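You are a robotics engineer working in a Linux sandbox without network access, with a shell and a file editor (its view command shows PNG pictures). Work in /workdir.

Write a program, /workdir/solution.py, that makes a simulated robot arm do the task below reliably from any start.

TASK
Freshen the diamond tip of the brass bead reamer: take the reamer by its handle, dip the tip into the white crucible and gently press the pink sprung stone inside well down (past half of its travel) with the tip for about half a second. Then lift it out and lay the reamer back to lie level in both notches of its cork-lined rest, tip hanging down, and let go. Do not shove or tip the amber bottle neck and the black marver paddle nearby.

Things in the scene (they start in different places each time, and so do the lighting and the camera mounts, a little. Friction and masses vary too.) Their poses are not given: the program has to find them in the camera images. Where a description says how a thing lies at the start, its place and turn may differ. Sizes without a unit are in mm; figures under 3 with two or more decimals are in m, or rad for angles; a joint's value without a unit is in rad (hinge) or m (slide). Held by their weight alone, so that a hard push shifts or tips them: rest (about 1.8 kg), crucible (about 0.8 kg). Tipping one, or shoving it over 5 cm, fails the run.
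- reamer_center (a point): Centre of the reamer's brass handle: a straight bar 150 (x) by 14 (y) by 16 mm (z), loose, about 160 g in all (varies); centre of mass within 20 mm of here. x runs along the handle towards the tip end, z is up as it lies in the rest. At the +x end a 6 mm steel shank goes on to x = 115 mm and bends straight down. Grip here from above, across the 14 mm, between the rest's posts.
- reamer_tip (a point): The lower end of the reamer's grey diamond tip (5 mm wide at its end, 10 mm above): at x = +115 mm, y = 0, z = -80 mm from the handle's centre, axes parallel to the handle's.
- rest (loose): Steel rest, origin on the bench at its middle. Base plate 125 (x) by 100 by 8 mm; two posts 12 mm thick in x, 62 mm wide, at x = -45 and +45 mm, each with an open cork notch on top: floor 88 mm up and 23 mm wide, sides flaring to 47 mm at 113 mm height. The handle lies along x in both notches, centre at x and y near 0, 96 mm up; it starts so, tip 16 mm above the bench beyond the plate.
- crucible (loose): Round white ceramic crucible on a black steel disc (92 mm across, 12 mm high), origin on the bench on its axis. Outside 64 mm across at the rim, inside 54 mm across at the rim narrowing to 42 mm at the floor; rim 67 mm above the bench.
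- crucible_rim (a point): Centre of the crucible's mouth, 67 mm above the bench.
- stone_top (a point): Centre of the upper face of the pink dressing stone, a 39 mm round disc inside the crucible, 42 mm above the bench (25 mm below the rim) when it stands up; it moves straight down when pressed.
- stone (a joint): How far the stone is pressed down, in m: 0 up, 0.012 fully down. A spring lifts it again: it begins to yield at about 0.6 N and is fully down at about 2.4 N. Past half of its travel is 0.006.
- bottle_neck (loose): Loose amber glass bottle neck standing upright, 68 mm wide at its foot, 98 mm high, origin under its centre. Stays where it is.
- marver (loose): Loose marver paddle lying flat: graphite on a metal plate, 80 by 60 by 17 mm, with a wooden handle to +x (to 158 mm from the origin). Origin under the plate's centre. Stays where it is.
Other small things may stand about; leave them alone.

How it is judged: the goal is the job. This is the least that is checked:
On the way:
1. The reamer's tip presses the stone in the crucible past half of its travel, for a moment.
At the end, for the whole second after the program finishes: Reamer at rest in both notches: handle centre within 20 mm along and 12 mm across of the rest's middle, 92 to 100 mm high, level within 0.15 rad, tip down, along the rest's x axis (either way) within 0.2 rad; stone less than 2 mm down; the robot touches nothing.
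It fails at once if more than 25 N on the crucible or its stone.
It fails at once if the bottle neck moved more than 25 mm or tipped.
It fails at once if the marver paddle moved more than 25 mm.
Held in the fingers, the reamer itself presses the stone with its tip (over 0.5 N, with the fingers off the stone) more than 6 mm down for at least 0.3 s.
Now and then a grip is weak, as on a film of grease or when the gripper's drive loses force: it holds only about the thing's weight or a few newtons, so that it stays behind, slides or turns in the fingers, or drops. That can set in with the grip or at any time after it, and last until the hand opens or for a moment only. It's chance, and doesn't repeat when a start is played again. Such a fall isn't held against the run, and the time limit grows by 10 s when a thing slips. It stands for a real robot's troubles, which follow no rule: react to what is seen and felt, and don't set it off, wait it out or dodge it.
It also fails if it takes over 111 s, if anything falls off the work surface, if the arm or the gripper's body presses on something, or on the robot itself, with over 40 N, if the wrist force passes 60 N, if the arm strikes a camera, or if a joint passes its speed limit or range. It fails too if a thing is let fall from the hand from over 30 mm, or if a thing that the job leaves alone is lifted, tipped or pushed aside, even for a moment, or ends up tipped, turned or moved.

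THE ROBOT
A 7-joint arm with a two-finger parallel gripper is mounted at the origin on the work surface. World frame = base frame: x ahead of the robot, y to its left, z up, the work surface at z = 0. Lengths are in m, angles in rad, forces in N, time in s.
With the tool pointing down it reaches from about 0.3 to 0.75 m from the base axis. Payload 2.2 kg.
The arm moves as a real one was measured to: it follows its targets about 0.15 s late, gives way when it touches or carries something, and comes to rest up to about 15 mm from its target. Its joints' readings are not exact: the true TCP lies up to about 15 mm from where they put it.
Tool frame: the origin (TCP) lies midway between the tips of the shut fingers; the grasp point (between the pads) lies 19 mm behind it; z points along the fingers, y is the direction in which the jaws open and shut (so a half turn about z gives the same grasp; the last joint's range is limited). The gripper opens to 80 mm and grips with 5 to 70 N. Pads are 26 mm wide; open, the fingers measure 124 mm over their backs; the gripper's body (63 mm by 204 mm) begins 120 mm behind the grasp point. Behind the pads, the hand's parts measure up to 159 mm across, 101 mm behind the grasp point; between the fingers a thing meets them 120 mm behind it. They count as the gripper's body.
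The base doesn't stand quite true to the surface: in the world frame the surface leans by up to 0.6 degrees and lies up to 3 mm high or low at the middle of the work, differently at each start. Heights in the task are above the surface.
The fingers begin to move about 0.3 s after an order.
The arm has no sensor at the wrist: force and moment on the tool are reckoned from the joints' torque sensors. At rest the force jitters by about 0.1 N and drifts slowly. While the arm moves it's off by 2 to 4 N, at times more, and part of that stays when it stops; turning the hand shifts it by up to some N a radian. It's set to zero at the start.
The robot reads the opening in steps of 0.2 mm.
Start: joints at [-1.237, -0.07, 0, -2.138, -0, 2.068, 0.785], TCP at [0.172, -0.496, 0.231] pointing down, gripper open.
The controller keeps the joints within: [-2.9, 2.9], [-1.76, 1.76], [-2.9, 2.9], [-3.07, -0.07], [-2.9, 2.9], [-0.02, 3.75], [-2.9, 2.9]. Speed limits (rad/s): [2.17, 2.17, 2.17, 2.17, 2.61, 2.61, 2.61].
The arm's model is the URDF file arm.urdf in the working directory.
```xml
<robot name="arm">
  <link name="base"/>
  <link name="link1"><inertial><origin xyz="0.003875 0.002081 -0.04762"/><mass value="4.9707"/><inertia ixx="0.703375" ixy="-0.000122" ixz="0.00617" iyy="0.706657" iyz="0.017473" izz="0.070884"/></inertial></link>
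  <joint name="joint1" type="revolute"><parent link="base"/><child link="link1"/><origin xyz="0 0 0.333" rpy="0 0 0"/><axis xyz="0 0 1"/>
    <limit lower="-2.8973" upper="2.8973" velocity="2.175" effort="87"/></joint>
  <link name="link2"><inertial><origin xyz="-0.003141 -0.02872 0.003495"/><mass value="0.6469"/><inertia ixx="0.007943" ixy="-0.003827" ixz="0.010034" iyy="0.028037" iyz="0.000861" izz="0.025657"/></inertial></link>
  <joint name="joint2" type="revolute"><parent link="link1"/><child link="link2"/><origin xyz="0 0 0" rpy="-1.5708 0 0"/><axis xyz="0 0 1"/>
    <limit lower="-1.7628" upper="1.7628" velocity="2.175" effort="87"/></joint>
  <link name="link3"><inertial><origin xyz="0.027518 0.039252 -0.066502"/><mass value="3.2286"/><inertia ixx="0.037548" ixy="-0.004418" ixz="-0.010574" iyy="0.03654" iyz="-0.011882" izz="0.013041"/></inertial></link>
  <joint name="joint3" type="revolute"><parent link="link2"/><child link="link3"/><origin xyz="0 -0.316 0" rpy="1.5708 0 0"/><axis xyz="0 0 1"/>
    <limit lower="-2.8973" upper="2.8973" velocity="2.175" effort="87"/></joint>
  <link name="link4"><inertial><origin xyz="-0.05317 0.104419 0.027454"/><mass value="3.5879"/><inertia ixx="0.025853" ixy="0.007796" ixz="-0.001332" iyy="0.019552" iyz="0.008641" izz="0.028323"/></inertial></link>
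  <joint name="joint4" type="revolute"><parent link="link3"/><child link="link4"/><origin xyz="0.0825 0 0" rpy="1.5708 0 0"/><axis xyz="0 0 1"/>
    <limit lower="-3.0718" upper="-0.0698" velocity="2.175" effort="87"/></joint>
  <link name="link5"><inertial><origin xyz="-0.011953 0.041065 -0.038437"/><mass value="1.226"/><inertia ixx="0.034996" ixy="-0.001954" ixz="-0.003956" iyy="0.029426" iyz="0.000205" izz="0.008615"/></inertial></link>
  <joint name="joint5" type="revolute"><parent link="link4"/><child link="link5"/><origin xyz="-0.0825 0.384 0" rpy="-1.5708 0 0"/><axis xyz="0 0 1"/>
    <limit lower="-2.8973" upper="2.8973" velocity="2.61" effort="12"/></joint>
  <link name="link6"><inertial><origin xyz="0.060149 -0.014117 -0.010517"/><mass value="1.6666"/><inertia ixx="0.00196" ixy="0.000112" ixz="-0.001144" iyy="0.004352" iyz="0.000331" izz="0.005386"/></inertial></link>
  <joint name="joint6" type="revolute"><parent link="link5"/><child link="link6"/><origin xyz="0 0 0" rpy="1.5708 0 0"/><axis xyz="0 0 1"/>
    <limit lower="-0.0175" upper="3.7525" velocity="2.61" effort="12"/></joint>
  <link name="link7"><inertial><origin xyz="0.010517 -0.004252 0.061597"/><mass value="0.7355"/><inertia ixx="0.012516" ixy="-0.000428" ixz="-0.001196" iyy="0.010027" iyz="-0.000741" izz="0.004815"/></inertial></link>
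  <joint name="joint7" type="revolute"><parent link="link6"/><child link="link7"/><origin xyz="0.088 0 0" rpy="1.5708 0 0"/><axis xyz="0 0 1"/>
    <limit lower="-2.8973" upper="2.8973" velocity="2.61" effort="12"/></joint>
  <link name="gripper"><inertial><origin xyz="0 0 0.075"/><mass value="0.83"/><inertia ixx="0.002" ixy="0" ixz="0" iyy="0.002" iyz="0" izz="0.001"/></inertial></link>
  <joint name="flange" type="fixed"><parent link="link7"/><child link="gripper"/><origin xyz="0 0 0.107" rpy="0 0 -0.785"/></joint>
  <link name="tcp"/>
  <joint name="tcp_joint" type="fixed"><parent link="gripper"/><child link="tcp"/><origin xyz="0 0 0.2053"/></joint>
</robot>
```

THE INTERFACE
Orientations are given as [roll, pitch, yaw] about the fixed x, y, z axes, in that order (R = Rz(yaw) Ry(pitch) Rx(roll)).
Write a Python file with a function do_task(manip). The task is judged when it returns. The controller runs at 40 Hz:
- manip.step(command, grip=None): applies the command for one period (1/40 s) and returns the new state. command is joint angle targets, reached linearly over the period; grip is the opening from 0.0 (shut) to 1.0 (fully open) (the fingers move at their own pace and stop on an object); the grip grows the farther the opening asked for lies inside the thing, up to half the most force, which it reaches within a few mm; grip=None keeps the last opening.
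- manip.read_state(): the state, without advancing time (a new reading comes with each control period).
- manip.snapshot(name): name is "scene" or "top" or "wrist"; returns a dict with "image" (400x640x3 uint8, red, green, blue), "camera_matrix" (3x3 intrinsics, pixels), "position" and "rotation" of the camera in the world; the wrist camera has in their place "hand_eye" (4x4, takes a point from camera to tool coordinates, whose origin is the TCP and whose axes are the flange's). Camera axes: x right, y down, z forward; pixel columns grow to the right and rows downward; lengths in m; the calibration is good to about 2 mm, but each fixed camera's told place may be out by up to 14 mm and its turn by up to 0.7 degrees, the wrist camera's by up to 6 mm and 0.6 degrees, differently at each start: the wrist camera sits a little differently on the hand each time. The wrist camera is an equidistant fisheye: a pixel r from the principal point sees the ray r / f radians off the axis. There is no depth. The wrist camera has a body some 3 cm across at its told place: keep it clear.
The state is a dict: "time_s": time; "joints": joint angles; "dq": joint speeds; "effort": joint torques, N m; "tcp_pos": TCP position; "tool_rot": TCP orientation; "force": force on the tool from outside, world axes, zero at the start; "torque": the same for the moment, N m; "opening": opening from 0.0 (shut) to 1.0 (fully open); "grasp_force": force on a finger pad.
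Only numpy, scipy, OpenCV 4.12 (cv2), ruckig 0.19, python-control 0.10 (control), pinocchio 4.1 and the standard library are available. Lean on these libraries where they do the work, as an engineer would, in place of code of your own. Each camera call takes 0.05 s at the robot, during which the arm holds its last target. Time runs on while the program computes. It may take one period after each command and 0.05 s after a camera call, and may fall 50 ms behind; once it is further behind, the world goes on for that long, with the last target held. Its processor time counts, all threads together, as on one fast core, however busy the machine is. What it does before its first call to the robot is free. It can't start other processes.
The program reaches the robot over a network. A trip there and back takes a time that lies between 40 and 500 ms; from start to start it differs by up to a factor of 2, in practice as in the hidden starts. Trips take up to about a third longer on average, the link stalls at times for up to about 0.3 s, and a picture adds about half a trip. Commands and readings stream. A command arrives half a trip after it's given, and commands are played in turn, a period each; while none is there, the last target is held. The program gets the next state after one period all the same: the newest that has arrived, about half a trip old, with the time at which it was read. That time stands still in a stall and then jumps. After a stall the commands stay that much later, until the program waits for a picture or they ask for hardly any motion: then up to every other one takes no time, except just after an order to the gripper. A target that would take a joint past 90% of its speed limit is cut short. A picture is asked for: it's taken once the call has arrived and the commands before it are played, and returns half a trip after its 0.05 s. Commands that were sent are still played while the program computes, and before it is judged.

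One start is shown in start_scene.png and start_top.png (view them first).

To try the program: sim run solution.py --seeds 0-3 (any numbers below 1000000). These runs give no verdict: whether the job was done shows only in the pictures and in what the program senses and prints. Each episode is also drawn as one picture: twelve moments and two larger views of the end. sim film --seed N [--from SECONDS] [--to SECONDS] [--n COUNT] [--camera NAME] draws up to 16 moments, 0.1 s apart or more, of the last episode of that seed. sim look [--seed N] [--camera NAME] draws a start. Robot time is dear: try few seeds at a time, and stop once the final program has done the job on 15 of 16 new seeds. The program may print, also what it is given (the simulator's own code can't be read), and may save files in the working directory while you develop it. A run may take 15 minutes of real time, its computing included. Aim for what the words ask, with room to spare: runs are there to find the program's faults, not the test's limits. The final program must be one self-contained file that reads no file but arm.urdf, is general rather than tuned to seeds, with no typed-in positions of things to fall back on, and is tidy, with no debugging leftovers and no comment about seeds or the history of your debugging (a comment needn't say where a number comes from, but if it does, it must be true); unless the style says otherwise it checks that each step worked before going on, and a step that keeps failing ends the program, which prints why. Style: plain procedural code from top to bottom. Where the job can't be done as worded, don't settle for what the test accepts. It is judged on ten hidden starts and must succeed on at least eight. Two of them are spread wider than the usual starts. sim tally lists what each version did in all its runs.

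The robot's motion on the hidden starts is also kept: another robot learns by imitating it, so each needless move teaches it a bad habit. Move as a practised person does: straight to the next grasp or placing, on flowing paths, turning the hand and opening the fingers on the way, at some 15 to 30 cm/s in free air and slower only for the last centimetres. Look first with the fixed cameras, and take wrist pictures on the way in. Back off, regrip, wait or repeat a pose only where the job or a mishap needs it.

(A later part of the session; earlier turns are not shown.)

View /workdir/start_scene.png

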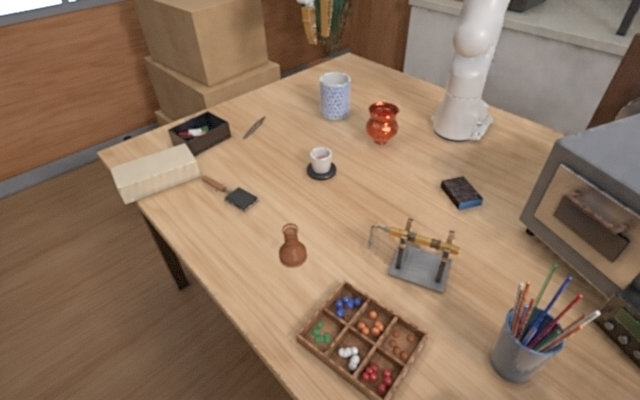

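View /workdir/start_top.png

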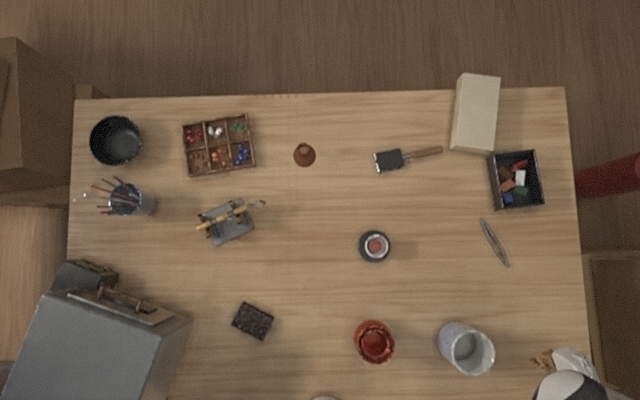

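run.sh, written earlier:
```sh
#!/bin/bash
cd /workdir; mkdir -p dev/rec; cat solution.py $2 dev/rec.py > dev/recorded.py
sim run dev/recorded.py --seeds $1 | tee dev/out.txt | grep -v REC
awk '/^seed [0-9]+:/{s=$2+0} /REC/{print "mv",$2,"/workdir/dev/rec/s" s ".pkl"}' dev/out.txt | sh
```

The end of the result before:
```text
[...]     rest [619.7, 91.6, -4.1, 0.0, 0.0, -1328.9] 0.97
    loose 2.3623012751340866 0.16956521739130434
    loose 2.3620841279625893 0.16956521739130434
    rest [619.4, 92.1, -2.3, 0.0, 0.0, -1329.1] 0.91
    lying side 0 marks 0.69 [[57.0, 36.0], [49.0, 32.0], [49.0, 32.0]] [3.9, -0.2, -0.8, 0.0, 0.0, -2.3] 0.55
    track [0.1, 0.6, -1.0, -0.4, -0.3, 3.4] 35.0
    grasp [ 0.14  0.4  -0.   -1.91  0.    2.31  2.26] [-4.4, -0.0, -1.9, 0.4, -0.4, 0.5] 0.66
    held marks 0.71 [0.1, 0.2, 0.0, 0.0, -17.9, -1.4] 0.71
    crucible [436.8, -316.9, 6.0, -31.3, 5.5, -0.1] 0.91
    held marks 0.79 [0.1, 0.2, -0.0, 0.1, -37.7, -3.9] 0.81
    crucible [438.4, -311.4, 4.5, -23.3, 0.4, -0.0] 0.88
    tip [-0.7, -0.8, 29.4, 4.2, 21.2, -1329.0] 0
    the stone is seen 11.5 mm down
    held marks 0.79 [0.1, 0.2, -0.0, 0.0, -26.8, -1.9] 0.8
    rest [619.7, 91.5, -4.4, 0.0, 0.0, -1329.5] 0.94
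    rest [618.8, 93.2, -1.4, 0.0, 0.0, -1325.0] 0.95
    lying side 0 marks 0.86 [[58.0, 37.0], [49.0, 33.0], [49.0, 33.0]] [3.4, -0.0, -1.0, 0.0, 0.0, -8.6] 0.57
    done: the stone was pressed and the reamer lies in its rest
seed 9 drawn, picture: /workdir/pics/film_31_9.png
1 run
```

```bash
cd /workdir; f=$(sim film --seed 7 --from 9 --to 40 --n 16 | awk '{print $NF}'); cp $f dev/g.png; python3 dev/replay.py 7,8 3,4,5 0,0,640,400 1 >/dev/null 2>&1; python3 -c "
import pickle,cv2,numpy as np
cv2.imwrite('dev/m.png',np.vstack([np.hstack([p[1]['image'][...,::-1] for p in pickle.load(open(f'dev/rec/s{s}.pkl','rb'))['pics'][3:6]]) for s in (7,8)]))"
```

View /workdir/dev/g.png

View /workdir/dev/m.png

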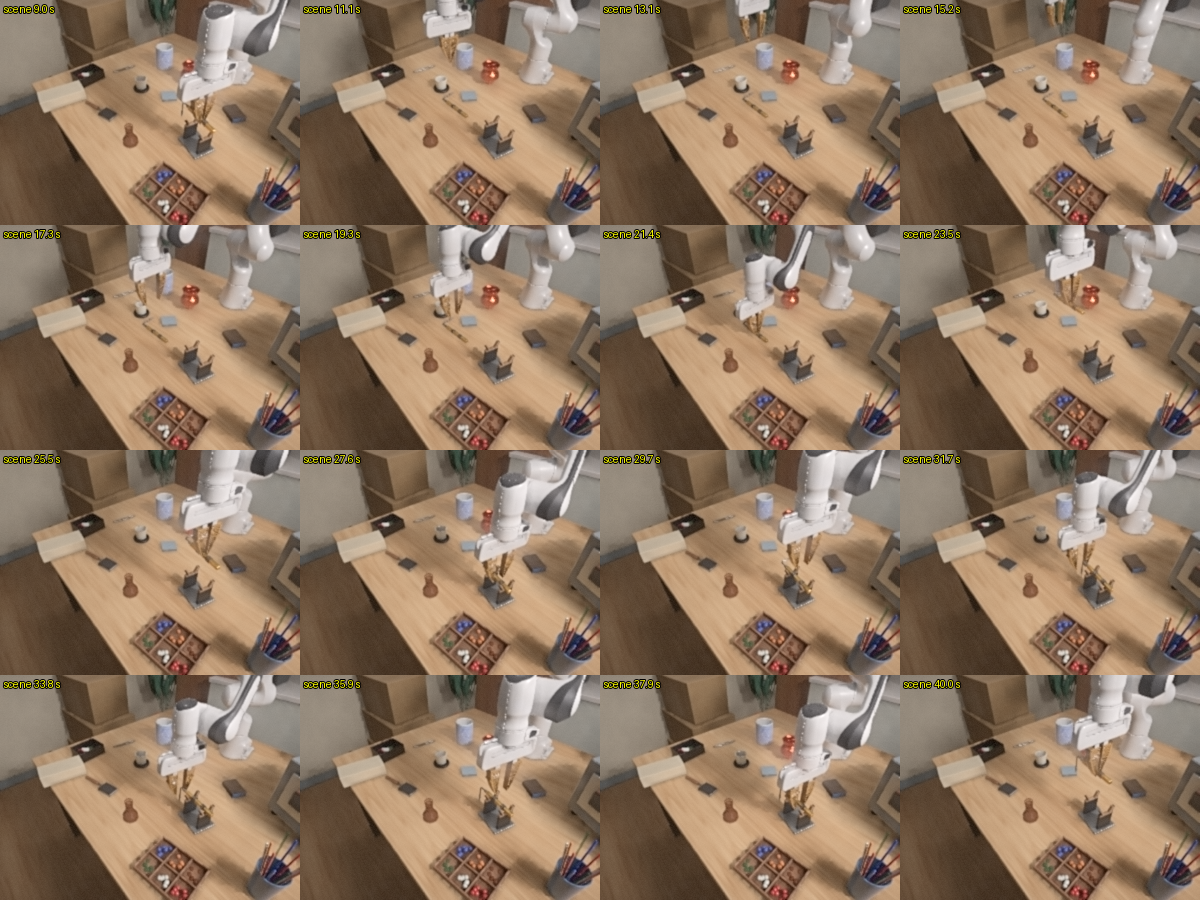

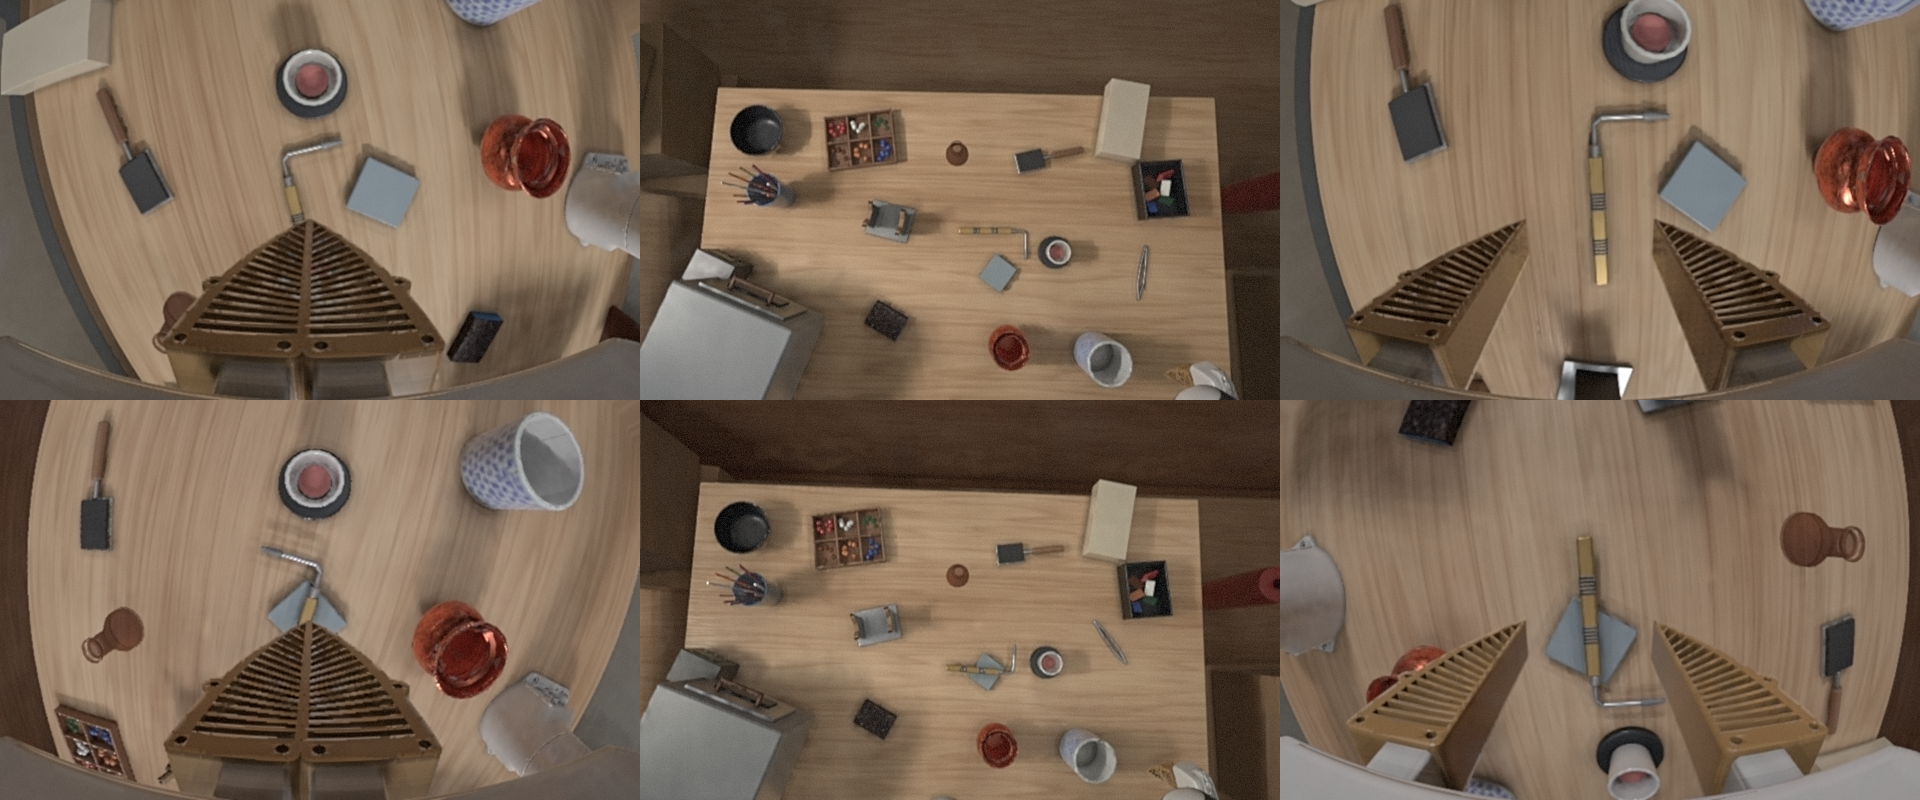

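```bash
cd /workdir; PYTHONPATH=dev python3 - <<'E'
from ed import *
R('''    return pose(place, (0, 0, yaw)) if score > 0.25 else None''','''    if score < 0.25:
        return None
    places = pose(place, (0, 0, yaw)) @ grid(span(0.05, 0.002), span(0.003, 0.003), (0.007,),
                                            yaw=np.r_[span(0.05, 0.025), np.pi + span(0.05, 0.025)])
    return places[np.maximum(merits(view, REAMER[1], places), merits(view, REAMER[-1], places)).argmax()]''')
R('"""A bar of the handle\'s size that the first picture did not show; None if there is none."""','"""The reamer on the bench: a bar that the first picture did not show. None if there is none."""')
R("place = raised(scene.offset @ place, 0.007)","place = scene.offset @ place")
E
cat > dev/inj_swing.py <<'E'

_send, _take = send, take
_c = dict(k=0)
def take(robot, scene, reamer, side, in_rest):
    _c['k'] += 1
    if _c['k'] > 1: return _take(robot, scene, reamer, side, in_rest)
    _c['x'] = x = 0.022 if heading(scene.rest) < -1.5 else -0.022
    tool = reamer @ pose((x, 0, 0)) @ inverse(GRASP); robot.grip = AJAR
    move(robot, leg(raised(tool, .045), .14), leg(tool, SLOW)); robot.grip = SHUT; hold(robot, 1.2)
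    robot.held = inverse(tool) @ reamer
    return True
def send(robot, joints):
    g = robot.grip
    if g == SHUT and _c['k'] == 1 and (tool_pose(joints)[2, 3] > 0.215 or 'on' in _c):
        _c['on'] = _c.get('on', 0) + 1; robot.grip = 0.1712
        if _c['on'] == 40: print('loose', _c['x'], robot.state['grasp_force'], robot.state['opening'])
    _send(robot, joints); robot.grip = g
E
cat > dev/inj_drop2.py <<'E'

_send, _sc = send, see_crucible
_c = dict(n=-1)
def see_crucible(*a):
    _c['n'] = max(_c['n'], 0); return _sc(*a)
def send(robot, joints):
    g = robot.grip
    if 0 <= _c['n'] < 24:
        _c['n'] += 1
        if _c['n'] > 8: robot.grip = 0.24
    _send(robot, joints); robot.grip = g
E
sed 's/np.linalg.norm((p - _c\[.armed.\])\[:2\]) > 0.16/p[2] > 0.11/' dev/inj_drop.py > dev/inj_drop3.py
F='grep -vE ^....(fingers|track|rest|crucible|tip)'
dev/run.sh 9-10 dev/inj_swing.py | $F; dev/run.sh 5 dev/inj_drop2.py | $F; dev/run.sh 6 dev/inj_drop3.py | $F
```

```text
seed 9: ran (40.18 s, 2.9 s of it while the program computed)
  peaks (forces smoothed over 0.04 s; joint_speed as a share of its limit): {'wrist_N': 19.32, 'joint_speed': 0.4}
  printed:
    lying side 0 marks 0.89 [[56.0, 37.0], [49.0, 31.0], [49.0, 31.0]] [2.3, 1.7, 2.5, 0.0, 0.0, -0.2] 0.7
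    loose -0.022 1.9923389330506325 0.17198757763975153
    held marks 0.00 [0.0, -0.4, -0.0, -0.0, -0.3, 4.3] 0.02
    slipped [0.0, 0.0, -0.0, 0.0, 1250.0, 0.0] 0.2
    the reamer has shifted in the fingers
    held marks 0.19 [-0.0, -0.0, -0.0, -0.0, 22.8, -0.1] 0.08
    slipped [-0.0, -0.0, 0.0, 0.0, 1250.0, 0.0] 0.25
    the reamer has shifted in the fingers
    held marks 0.11 [-0.0, -0.0, -0.0, 0.0, 6.4, 1.5] 0.05
    slipped [-0.0, -0.0, -0.0, 0.0, 1250.0, 0.0] 0.29
    the reamer has shifted in the fingers
    lying side 0 marks 0.17 [[-14.0, -18.0], [-20.0, -23.0], [-20.0, -19.0]] [-13.3, 7.8, 8.8, 0.0, 0.0, -15.9] 0.14
    fallen [669.0, 126.0, 0.0, 0.0, 0.0, -1466.1] 0.68
    lying side 0 marks 0.39 [[-10.0, -8.0], [-15.0, -13.0], [-17.0, -8.0]] [-36.2, 46.5, 8.2, 0.0, 0.0, 3101.7] 0.26
    lying side 0 marks 0.17 [[-14.0, -17.0], [-19.0, -22.0], [-20.0, -18.0]] [-19.5, 14.9, 2.9, 0.0, 0.0, -118.8] 0.15
    stopped: the reamer lies neither in its notches nor flat on the bench
seed 10: ran (40.21 s, 1.48 s of it while the program computed)
  peaks (forces smoothed over 0.04 s; joint_speed as a share of its limit): {'wrist_N': 6.66, 'joint_speed': 0.52}
  printed:
    lying side 0 marks 0.89 [[60.0, 40.0], [54.0, 36.0], [55.0, 36.0]] [0.0, -5.4, -2.4, 0.0, 0.0, -6.4] 0.73
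    loose 0.022 1.6325978189706802 0.17198757763975153
    held marks 0.42 [-0.0, -0.5, -0.0, 0.1, 31.8, 6.1] 0.55
    held marks 0.14 [0.1, -0.7, -0.0, -0.0, -6.6, 7.4] 0.46
    slipped [-26.2, -0.2, -6.9, -0.0, -125.5, 0.2] 0.68
    the reamer has shifted in the fingers
    the stone is seen 4.1 mm down
    held marks 0.71 [-0.0, 0.1, 0.0, 0.0, 13.5, 1.0] 0.65
    lying side 0 marks 0.69 [[62.0, 40.0], [57.0, 40.0], [57.0, 39.0]] [-2.8, 2.5, -1.0, 0.0, 0.0, 5.2] 0.61
    grasp [ 1.22  0.45 -0.94 -2.09  0.49  2.3   2.59] [-2.6, -0.5, 0.2, -1.8, 5.2, 2.8] 0.76
    held marks 0.94 [0.0, 0.1, -0.1, 0.0, -5.4, -0.9] 0.83
    held marks 0.72 [0.1, 0.1, -0.1, 0.0, -39.3, -1.3] 0.72
    the stone is seen 13.0 mm down
    held marks 0.50 [-0.0, 0.2, 0.0, 0.0, -21.2, -3.4] 0.71
    lying side 0 marks 0.72 [[60.0, 39.0], [54.0, 38.0], [54.0, 39.0]] [3.2, 1.2, -2.5, 0.0, 0.0, -12.9] 0.52
    done: the stone was pressed and the reamer lies in its rest
seed 9 drawn, picture: /workdir/pics/film_33_9.png
seed 10 drawn, picture: /workdir/pics/film_33_10.png
2 run
seed 5: ran (53.81 s, 1.51 s of it while the program computed)
  peaks (forces smoothed over 0.04 s; joint_speed as a share of its limit): {'wrist_N': 7.62, 'joint_speed': 0.39}
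  printed:
    lying side 0 marks 0.75 [[66.0, 46.0], [60.0, 43.0], [59.0, 46.0]] [-7.0, -2.9, 3.1, 0.0, 0.0, 9.6] 0.72
    grasp [ 0.1   0.43  0.01 -1.86 -0.    2.29  2.61] [-2.1, 0.1, -2.8, 0.1, 0.6, -1.9] 0.79
    held marks 0.82 [-0.0, 0.0, 0.0, 0.0, 3.4, 0.0] 0.76
    the reamer has slipped out of the fingers
    fallen [558.0, -108.0, 0.0, 0.0, 0.0, -1466.1] 0.54
    lying side 1 marks 0.86 [[40.0, 22.0], [54.0, 19.0], [36.0, 19.0]] [3.3, -9.2, -3.3, 0.0, 0.0, 51.4] 0.66
    grasp [-0.15  0.41 -0.   -2.15  0.    2.56  2.  ] [-4.4, -0.6, -16.6, -1.4, -0.9, -11.4] 0.66
    held marks 0.61 [0.1, 0.7, 0.0, -0.1, -21.6, 9.8] 0.7
    lying side 1 marks 0.89 [[54.0, 38.0], [69.0, 36.0], [50.0, 37.0]] [1.8, 1.1, 2.4, 0.0, 0.0, -17.7] 0.64
    lying side 0 marks 0.89 [[57.0, 37.0], [52.0, 37.0], [52.0, 38.0]] [2.7, 3.1, 4.5, 0.0, 0.0, 5.6] 0.64
    grasp [ 0.09  0.44  0.   -1.85 -0.    2.29  2.6 ] [-3.4, -3.1, -2.7, 1.4, 2.0, 36.3] 0.52
    held marks 0.70 [0.0, 1.7, 0.0, -0.0, 4.8, -8.4] 0.63
    held marks 0.73 [0.0, 1.7, -0.0, 0.2, -31.2, -13.8] 0.63
    the stone is seen 13.0 mm down
    held marks 0.73 [-0.0, 1.7, 0.0, 0.1, -21.1, -9.9] 0.68
    lying side 0 marks 0.78 [[58.0, 39.0], [52.0, 39.0], [52.0, 40.0]] [2.7, 2.9, 2.6, 0.0, 0.0, 10.3] 0.62
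    done: the stone was pressed and the reamer lies in its rest
seed 5 drawn, picture: /workdir/pics/film_34_5.png
1 run
seed 6: ran (37.06 s, 1.25 s of it while the program computed)
  peaks (forces smoothed over 0.04 s; joint_speed as a share of its limit): {'wrist_N': 3.43, 'joint_speed': 0.32}
  printed:
    lying side 0 marks 0.94 [[60.0, 42.0], [54.0, 38.0], [54.0, 38.0]] [8.3, -1.1, 1.0, 0.0, 0.0, -6.0] 0.76
    grasp [ 0.23  0.19 -0.   -2.21  0.    2.41  2.65] [-1.1, -0.4, -2.3, 0.1, -0.4, 2.6] 0.85
    the reamer has slipped out of the fingers
    fallen [306.0, 525.0, 0.0, 0.0, 0.0, 1466.1] 0.06
    lying side 0 marks 0.94 [[61.0, 46.0], [54.0, 39.0], [54.0, 39.0]] [4.2, 2.4, 0.2, 0.0, 0.0, -9.6] 0.76
    grasp [ 0.24  0.2  -0.   -2.2   0.    2.4   2.67] [-2.4, -0.4, -2.7, 0.7, -1.7, 11.3] 0.84
    held marks 0.76 [0.0, 0.0, 0.0, 0.0, -2.0, -5.5] 0.78
    held marks 0.76 [-0.0, -0.0, -0.0, 0.1, -31.7, -7.5] 0.7
    the stone is seen 13.3 mm down
    held marks 0.79 [0.0, 0.1, 0.0, 0.1, -29.7, -8.5] 0.83
    lying side 0 marks 1.00 [[61.0, 44.0], [54.0, 41.0], [54.0, 41.0]] [3.2, 0.8, 0.4, 0.0, 0.0, -10.0] 0.78
    done: the stone was pressed and the reamer lies in its rest
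seed 6 drawn, picture: /workdir/pics/film_35_6.png
1 run
```

```bash
cd /workdir; f=$(sim film --seed 9 --from 14 --to 29 --n 16 | awk '{print $NF}'); python3 -c "
import pickle,cv2,numpy as np
a=cv2.imread('$f'); cv2.imwrite('dev/g.png',np.vstack([np.hstack([cv2.resize(a[r*225+55:r*225+170,c*300+110:c*300+225],None,fx=4,fy=4,interpolation=cv2.INTER_CUBIC) for c in range(4)]) for r in range(4)]))
d=pickle.load(open('dev/rec/s9.pkl','rb'))
cv2.imwrite('dev/m.png',np.vstack([np.hstack([cv2.resize(p[1]['image'][...,::-1],None,fx=1.5,fy=1.5) for p in d['pics'][i:i+2]]) for i in (2,4)]))
for q,g,s in d['log'][d['pics'][4][3]:d['pics'][5][3]:10]: print(round(s['time_s'],1),g,s['tcp_pos'].round(3),s['force'].round(),round(s['opening'],2))"
```

View /workdir/dev/g.png

View /workdir/dev/m.png

```text
18.2 0.1712 [0.619 0.082 0.228] [-2. -0. -1.] 0.17
18.4 0.1712 [0.619 0.082 0.228] [-2. -0. -1.] 0.17
18.7 0.1712 [0.619 0.082 0.228] [-2. -0. -1.] 0.17
18.9 0.1712 [0.622 0.072 0.224] [-3. -1.  6.] 0.17
19.2 0.1712 [0.633 0.031 0.198] [ 1. -6.  7.] 0.17
19.4 0.1712 [0.638 0.007 0.162] [ 1. -7.  4.] 0.17
19.7 0.1712 [0.639 0.011 0.139] [-2.  0. -1.] 0.17
19.9 0.1712 [0.637 0.018 0.124] [-2. -1. -2.] 0.17
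20.2 0.1712 [0.635 0.026 0.119] [-1. -1. -1.] 0.17
20.4 0.1712 [0.631 0.036 0.112] [-4.  0. -1.] 0.17
20.7 0.1712 [0.629 0.043 0.107] [ 1. -2. -1.] 0.17
20.9 0.1712 [0.629 0.044 0.107] [ 2. -6.  3.] 0.17
21.2 0.1712 [0.628 0.048 0.107] [ 1. -7.  4.] 0.17
21.4 0.1712 [0.627 0.053 0.106] [ 0. -8.  9.] 0.17
21.7 0.1712 [0.627 0.059 0.106] [-1. -8. 11.] 0.17
21.9 0.55 [0.626 0.064 0.106] [-0. -8. 14.] 0.17
22.1 0.55 [0.626 0.065 0.106] [ 1. -9. 15.] 0.17
22.4 0.55 [0.625 0.065 0.106] [-2. -7. 12.] 0.23
22.7 0.55 [0.622 0.067 0.101] [-0. -8. 12.] 0.53
22.9 0.55 [0.623 0.068 0.102] [-0. -7.  1.] 0.55
23.2 0.55 [0.627 0.079 0.127] [-1. -2. -2.] 0.55
23.4 0.55 [0.624 0.084 0.169] [-1.  2. -0.] 0.55
23.7 0.55 [0.623 0.081 0.174] [ 0. -1. -1.] 0.55
23.9 0.55 [0.622 0.082 0.17 ] [-1.  0. -0.] 0.55
24.2 0.55 [0.62  0.084 0.169] [-1. -1. -2.] 0.55
24.4 0.55 [0.62  0.088 0.169] [ 1. -3. -2.] 0.55
```

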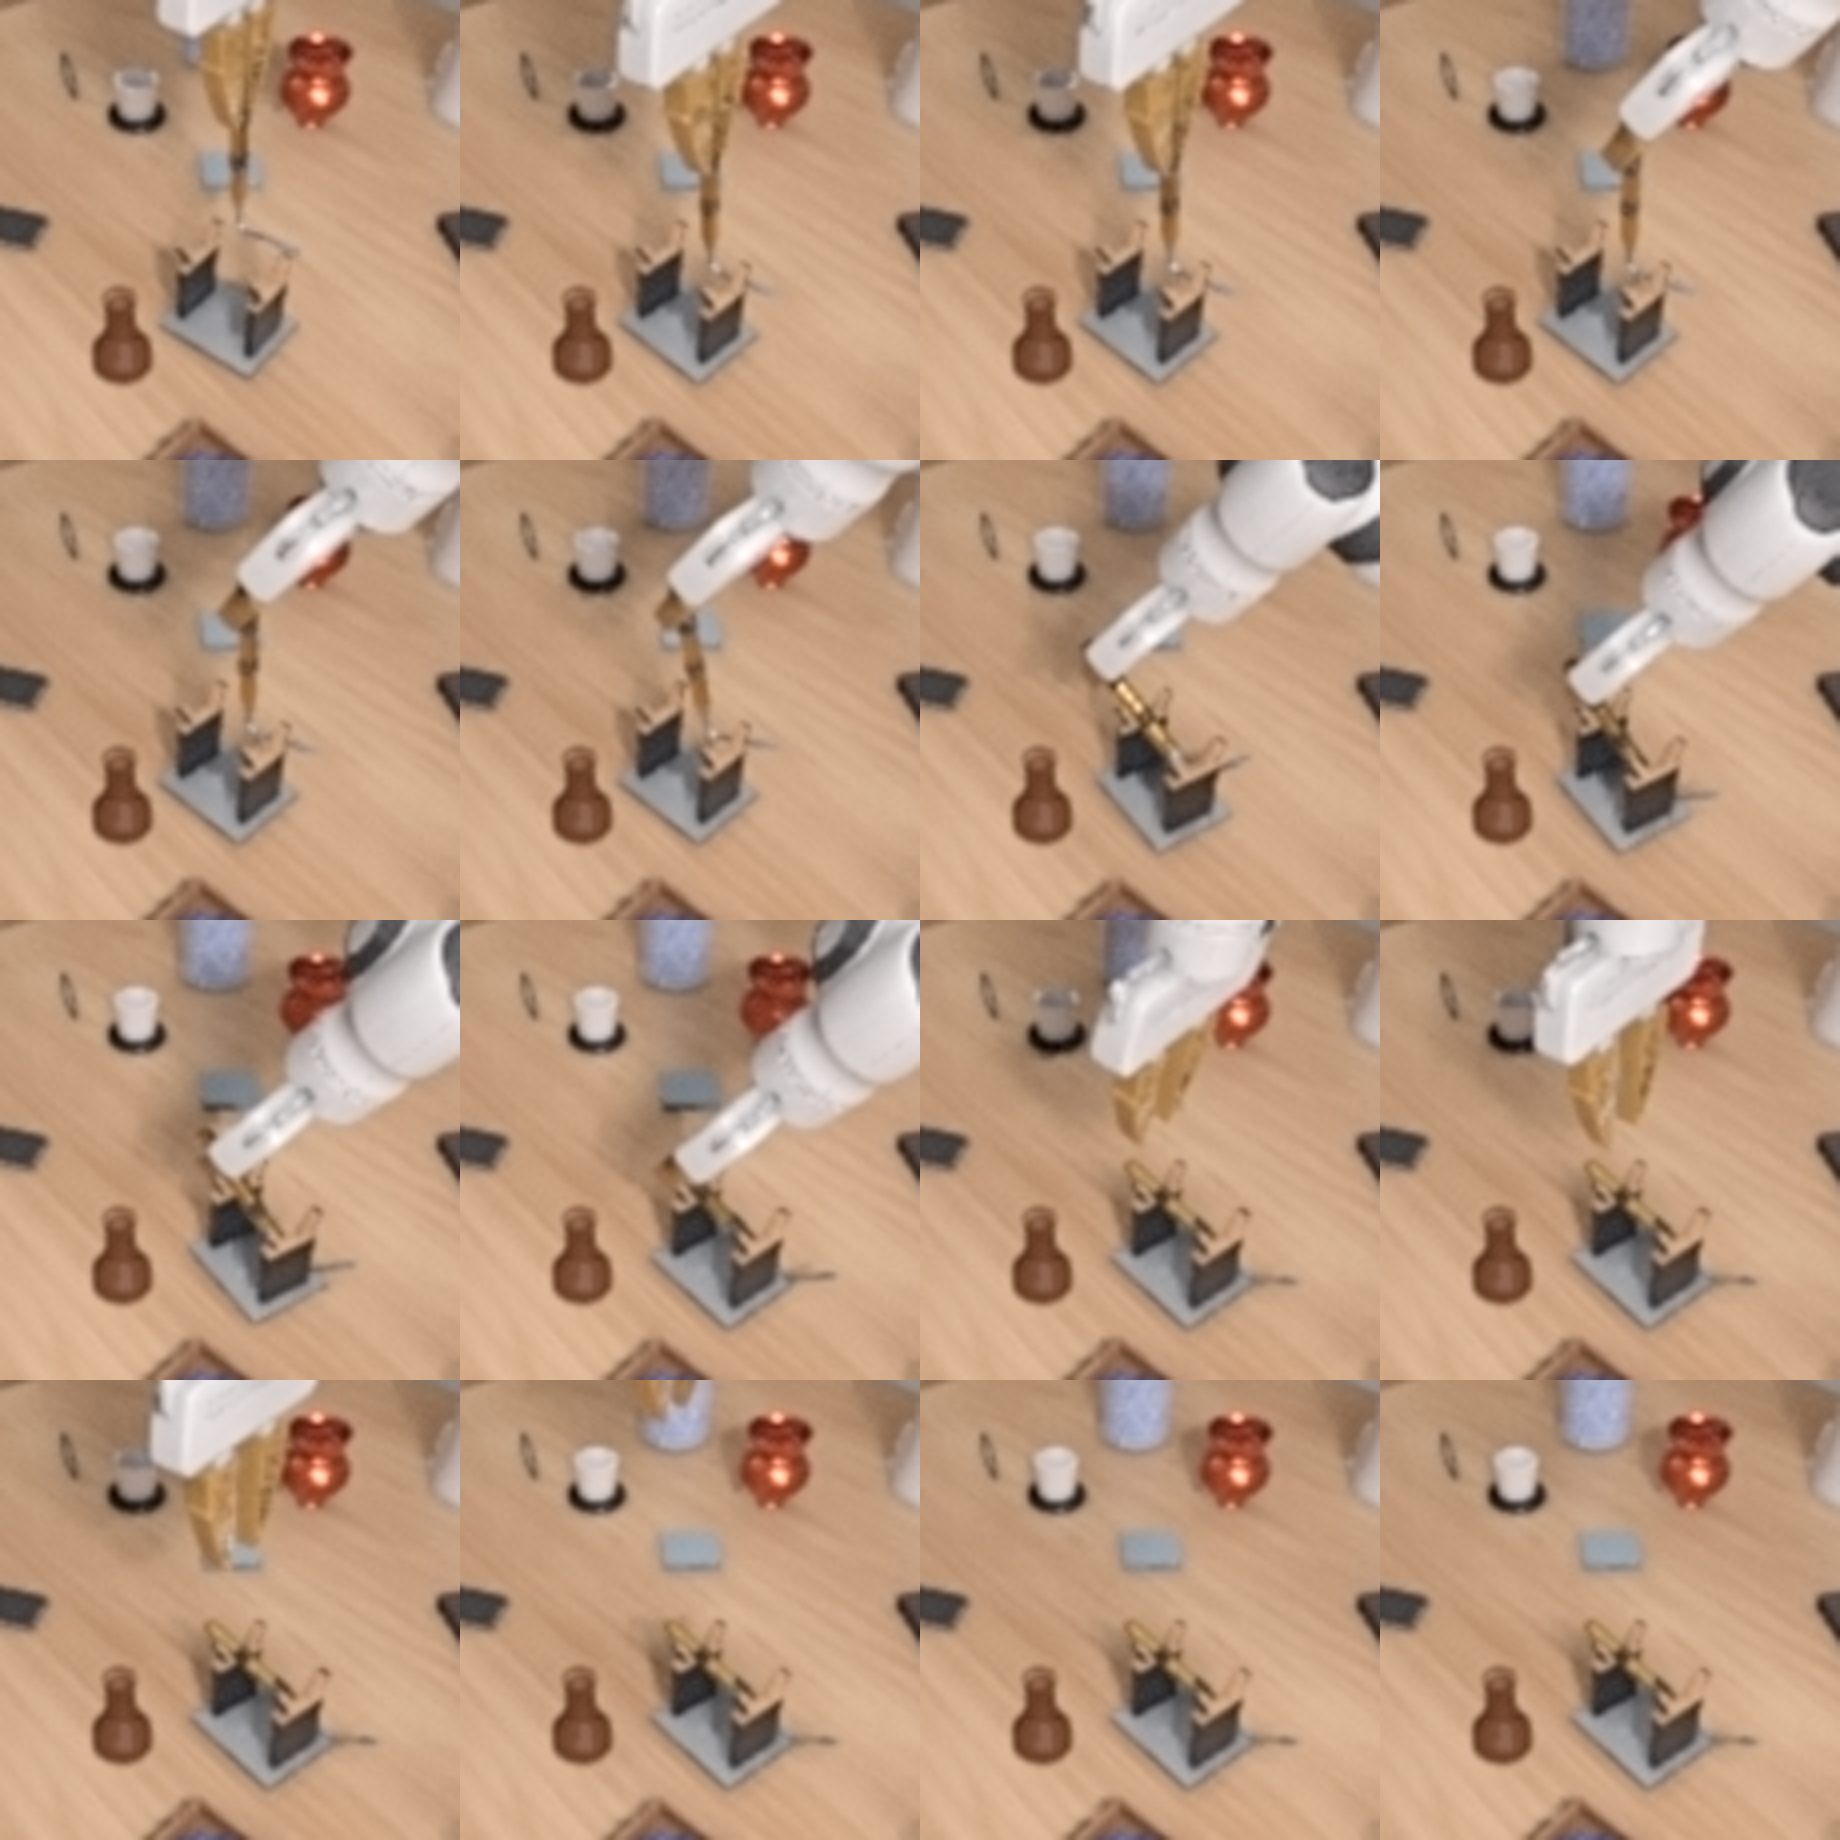

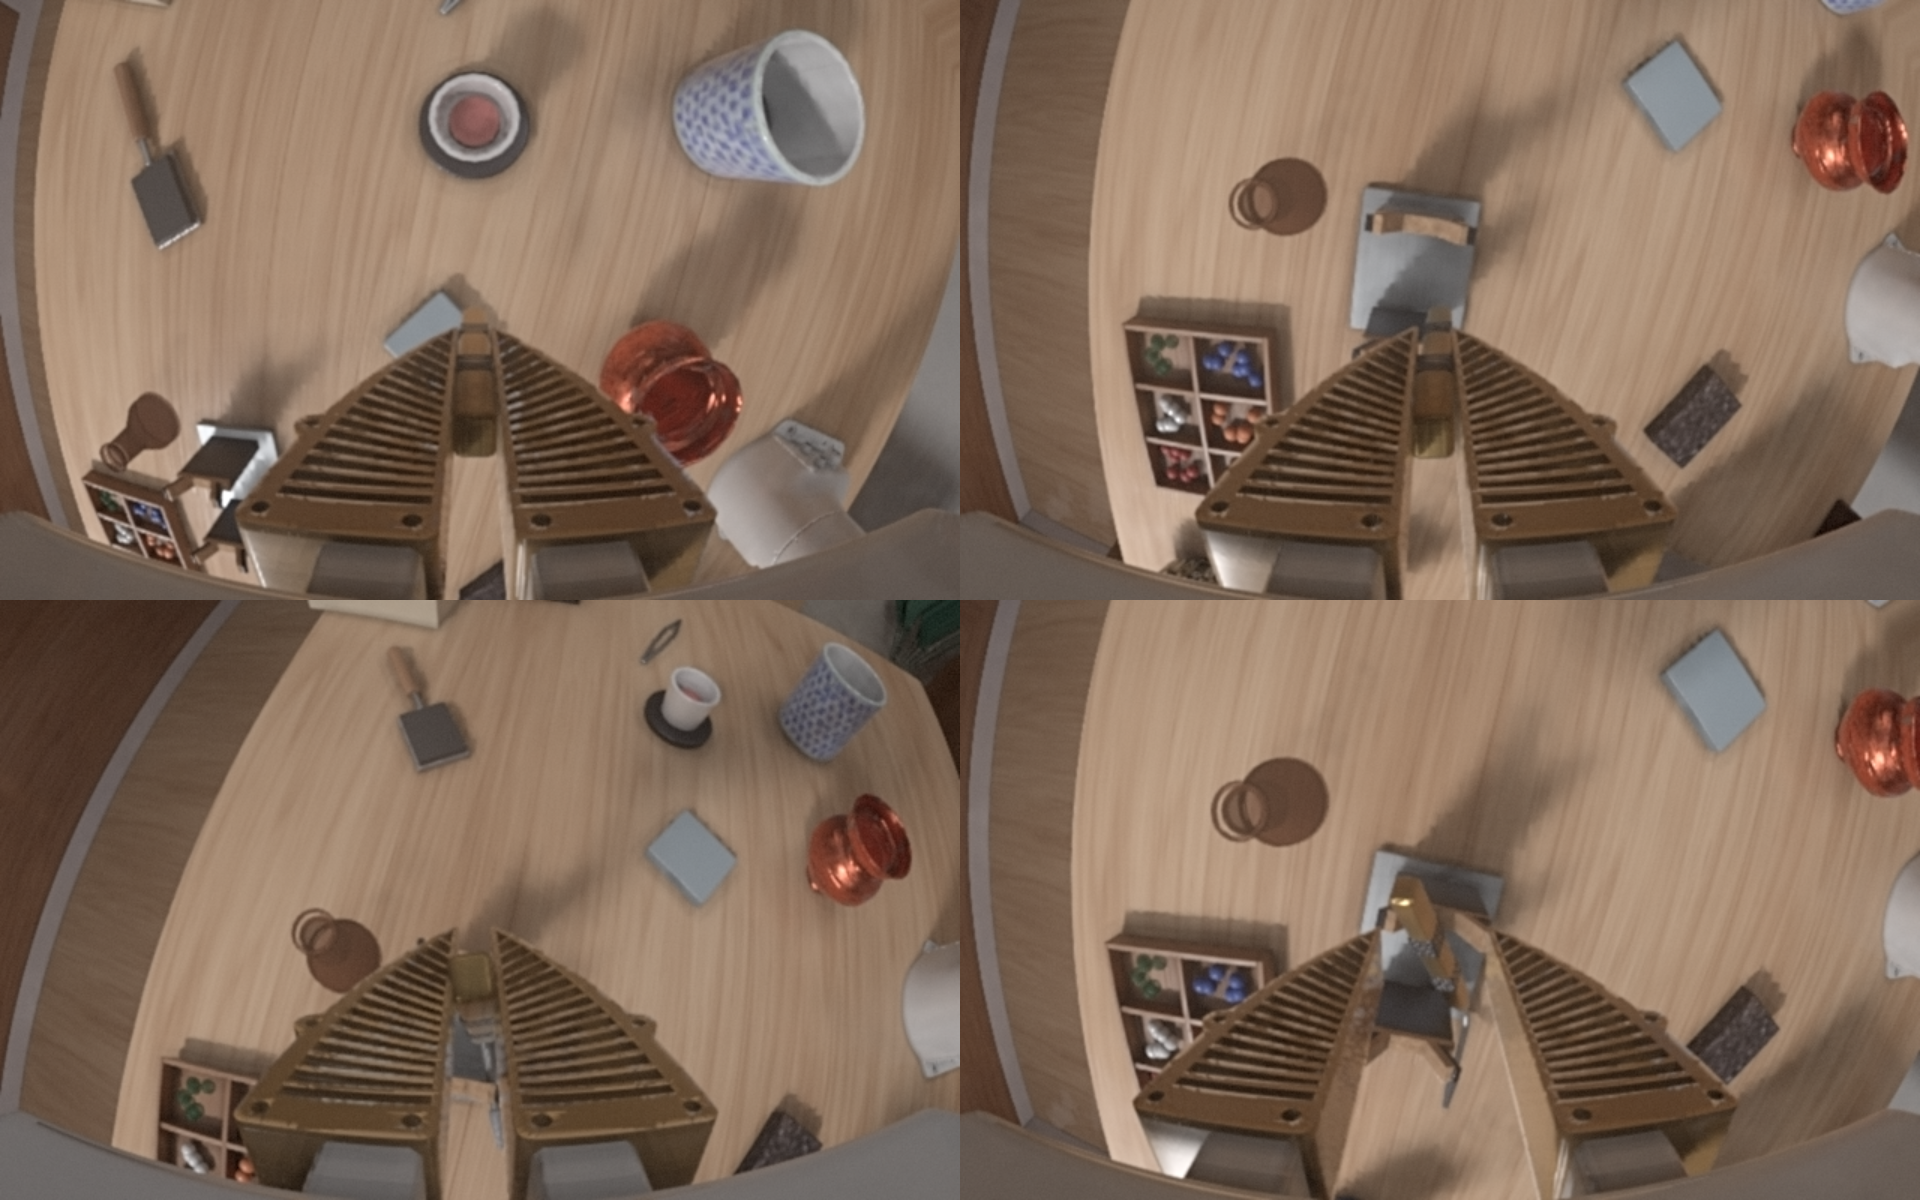

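```bash
cd /workdir; PYTHONPATH=dev python3 - <<'E'
from ed import *
R('''        if share < 0.3:  # it is out of sight only when it hangs tip down behind the fingers
            reamer = view.tool @ GRASP @ pose(rpy=(0, 1.25, 0))
''','''        if share < 0.38:  # hardly in sight: it hangs tip end down behind the fingers
            gripped = apply(inverse(robot.held), PAD)
            reamer = view.tool @ GRASP @ pose(rpy=(0, 1.45 - slope(view.tool), 0)) @ pose(-gripped)
''')
B("    if abs(steep) > 0.3:","    points.append",'''    if steep > 0.3:
        points = [apply(pose((0.070, 0, 0), (0, angle, 0)), gripped - TIP)
                  for angle in np.linspace(steep, min(steep, 0.5), 6)]
    elif steep < -0.3:
        points = [apply(pose((-0.051, 0, 0.088), (0, angle, 0)), gripped - (-0.055, 0, -0.008))
                  for angle in np.linspace(steep, -0.3, 4)]
''')
R('''the tip on the bench or the butt in the rear
    notch, and swung''','''the tip before the base plate or the butt in
    the rear notch, and swung''')
R("raised(scene.rest, CARRY_HEIGHT) @ pose(rpy=(0, -lean, 0))","raised(scene.rest, safe_height(robot)) @ pose(rpy=(0, -lean, 0))")
R("REST_HEIGHT + 0.035 - CARRY_HEIGHT","REST_HEIGHT + 0.035 - safe_height(robot)")
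R("go_over_rest(robot, scene, CARRY_HEIGHT)","go_over_rest(robot, scene, safe_height(robot))")
R("def lay_in_rest",'''def safe_height(robot):
    """The height at which to bring the reamer over the rest: more if its tip end hangs low."""
    return CARRY_HEIGHT + (0.035 if slope(inverse(GRASP) @ robot.held) > 0.3 else 0)


def lay_in_rest''')
R('''        move(robot, leg(raised(way[0], 0.045), BRISK, posture),''','''        across = [leg(raised(way[0], tool[2, 3] - way[0][2, 3]), 0.12)] if len(way) > 1 else []
        move(robot, *across, leg(raised(way[0], 0.045), BRISK, posture),''')
R("if tool_pose(robot.joints)[2, 3] - way[-1][2, 3] < 0.015:","if tool_pose(robot.joints)[2, 3] - way[-1][2, 3] < 0.015:")
E
F='grep -vE ^....(fingers|track|rest|crucible|tip)'
dev/run.sh 9 dev/inj_swing.py | $F;  f=$(sim film --seed 9 --from 15 --to 28 --n 16 | awk '{print $NF}'); python3 -c "
import pickle,cv2,numpy as np
a=cv2.imread('$f'); cv2.imwrite('dev/g.png',np.vstack([np.hstack([cv2.resize(a[r*225+55:r*225+170,c*300+110:c*300+225],None,fx=3,fy=3,interpolation=cv2.INTER_CUBIC) for c in range(4)]) for r in range(4)]))"
```

View /workdir/dev/g.png

```text
seed 9: ran (46.94 s, 2.44 s of it while the program computed)
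  peaks (forces smoothed over 0.04 s; joint_speed as a share of its limit): {'wrist_N': 8.93, 'joint_speed': 0.34}
  printed:
    lying side 0 marks 0.89 [[57.0, 37.0], [49.0, 32.0], [49.0, 31.0]] [2.4, 1.7, 2.4, 0.0, 0.0, -0.5] 0.69
    loose -0.022 2.0858248695731163 0.17198757763975153
    held marks 0.00 [0.0, -0.3, -0.0, -0.0, -1.9, 7.2] 0.03
    slipped [2.7, 0.0, -21.8, 0.0, 1449.1, 0.0] 0.19
    the reamer has shifted in the fingers
    held marks 0.17 [-0.0, -0.0, -0.0, -0.0, 14.8, -0.0] 0.11
    slipped [2.7, 0.0, -21.8, -0.0, 1447.2, -0.0] 0.29
    the reamer has shifted in the fingers
    held marks 0.10 [-0.0, -2.0, -0.0, -0.2, -25.4, 14.3] 0.08
    slipped [-9.9, 0.0, -19.6, -3141.6, 1103.9, -3141.6] 0.19
    the reamer has shifted in the fingers
    lying side 0 marks 0.75 [[59.0, 37.0], [49.0, 33.0], [49.0, 33.0]] [9.2, -3.2, 1.3, 0.0, 0.0, -12.3] 0.6
    grasp [ 0.14  0.4  -0.01 -1.92  0.    2.32  2.26] [-3.3, 0.0, -2.7, 0.5, 2.1, 2.4] 0.79
    held marks 0.74 [0.1, 0.1, 0.0, 0.0, -14.4, -3.4] 0.73
    held marks 0.74 [0.1, 0.1, -0.0, 0.1, -31.4, -6.5] 0.76
    the stone is seen 11.1 mm down
    held marks 0.71 [0.1, 0.0, 0.0, 0.0, -17.4, -4.4] 0.75
    lying side 0 marks 0.89 [[61.0, 39.0], [52.0, 35.0], [52.0, 36.0]] [3.6, -0.2, 1.1, 0.0, 0.0, -4.3] 0.63
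    done: the stone was pressed and the reamer lies in its rest
seed 9 drawn, picture: /workdir/pics/film_36_9.png
1 run
```

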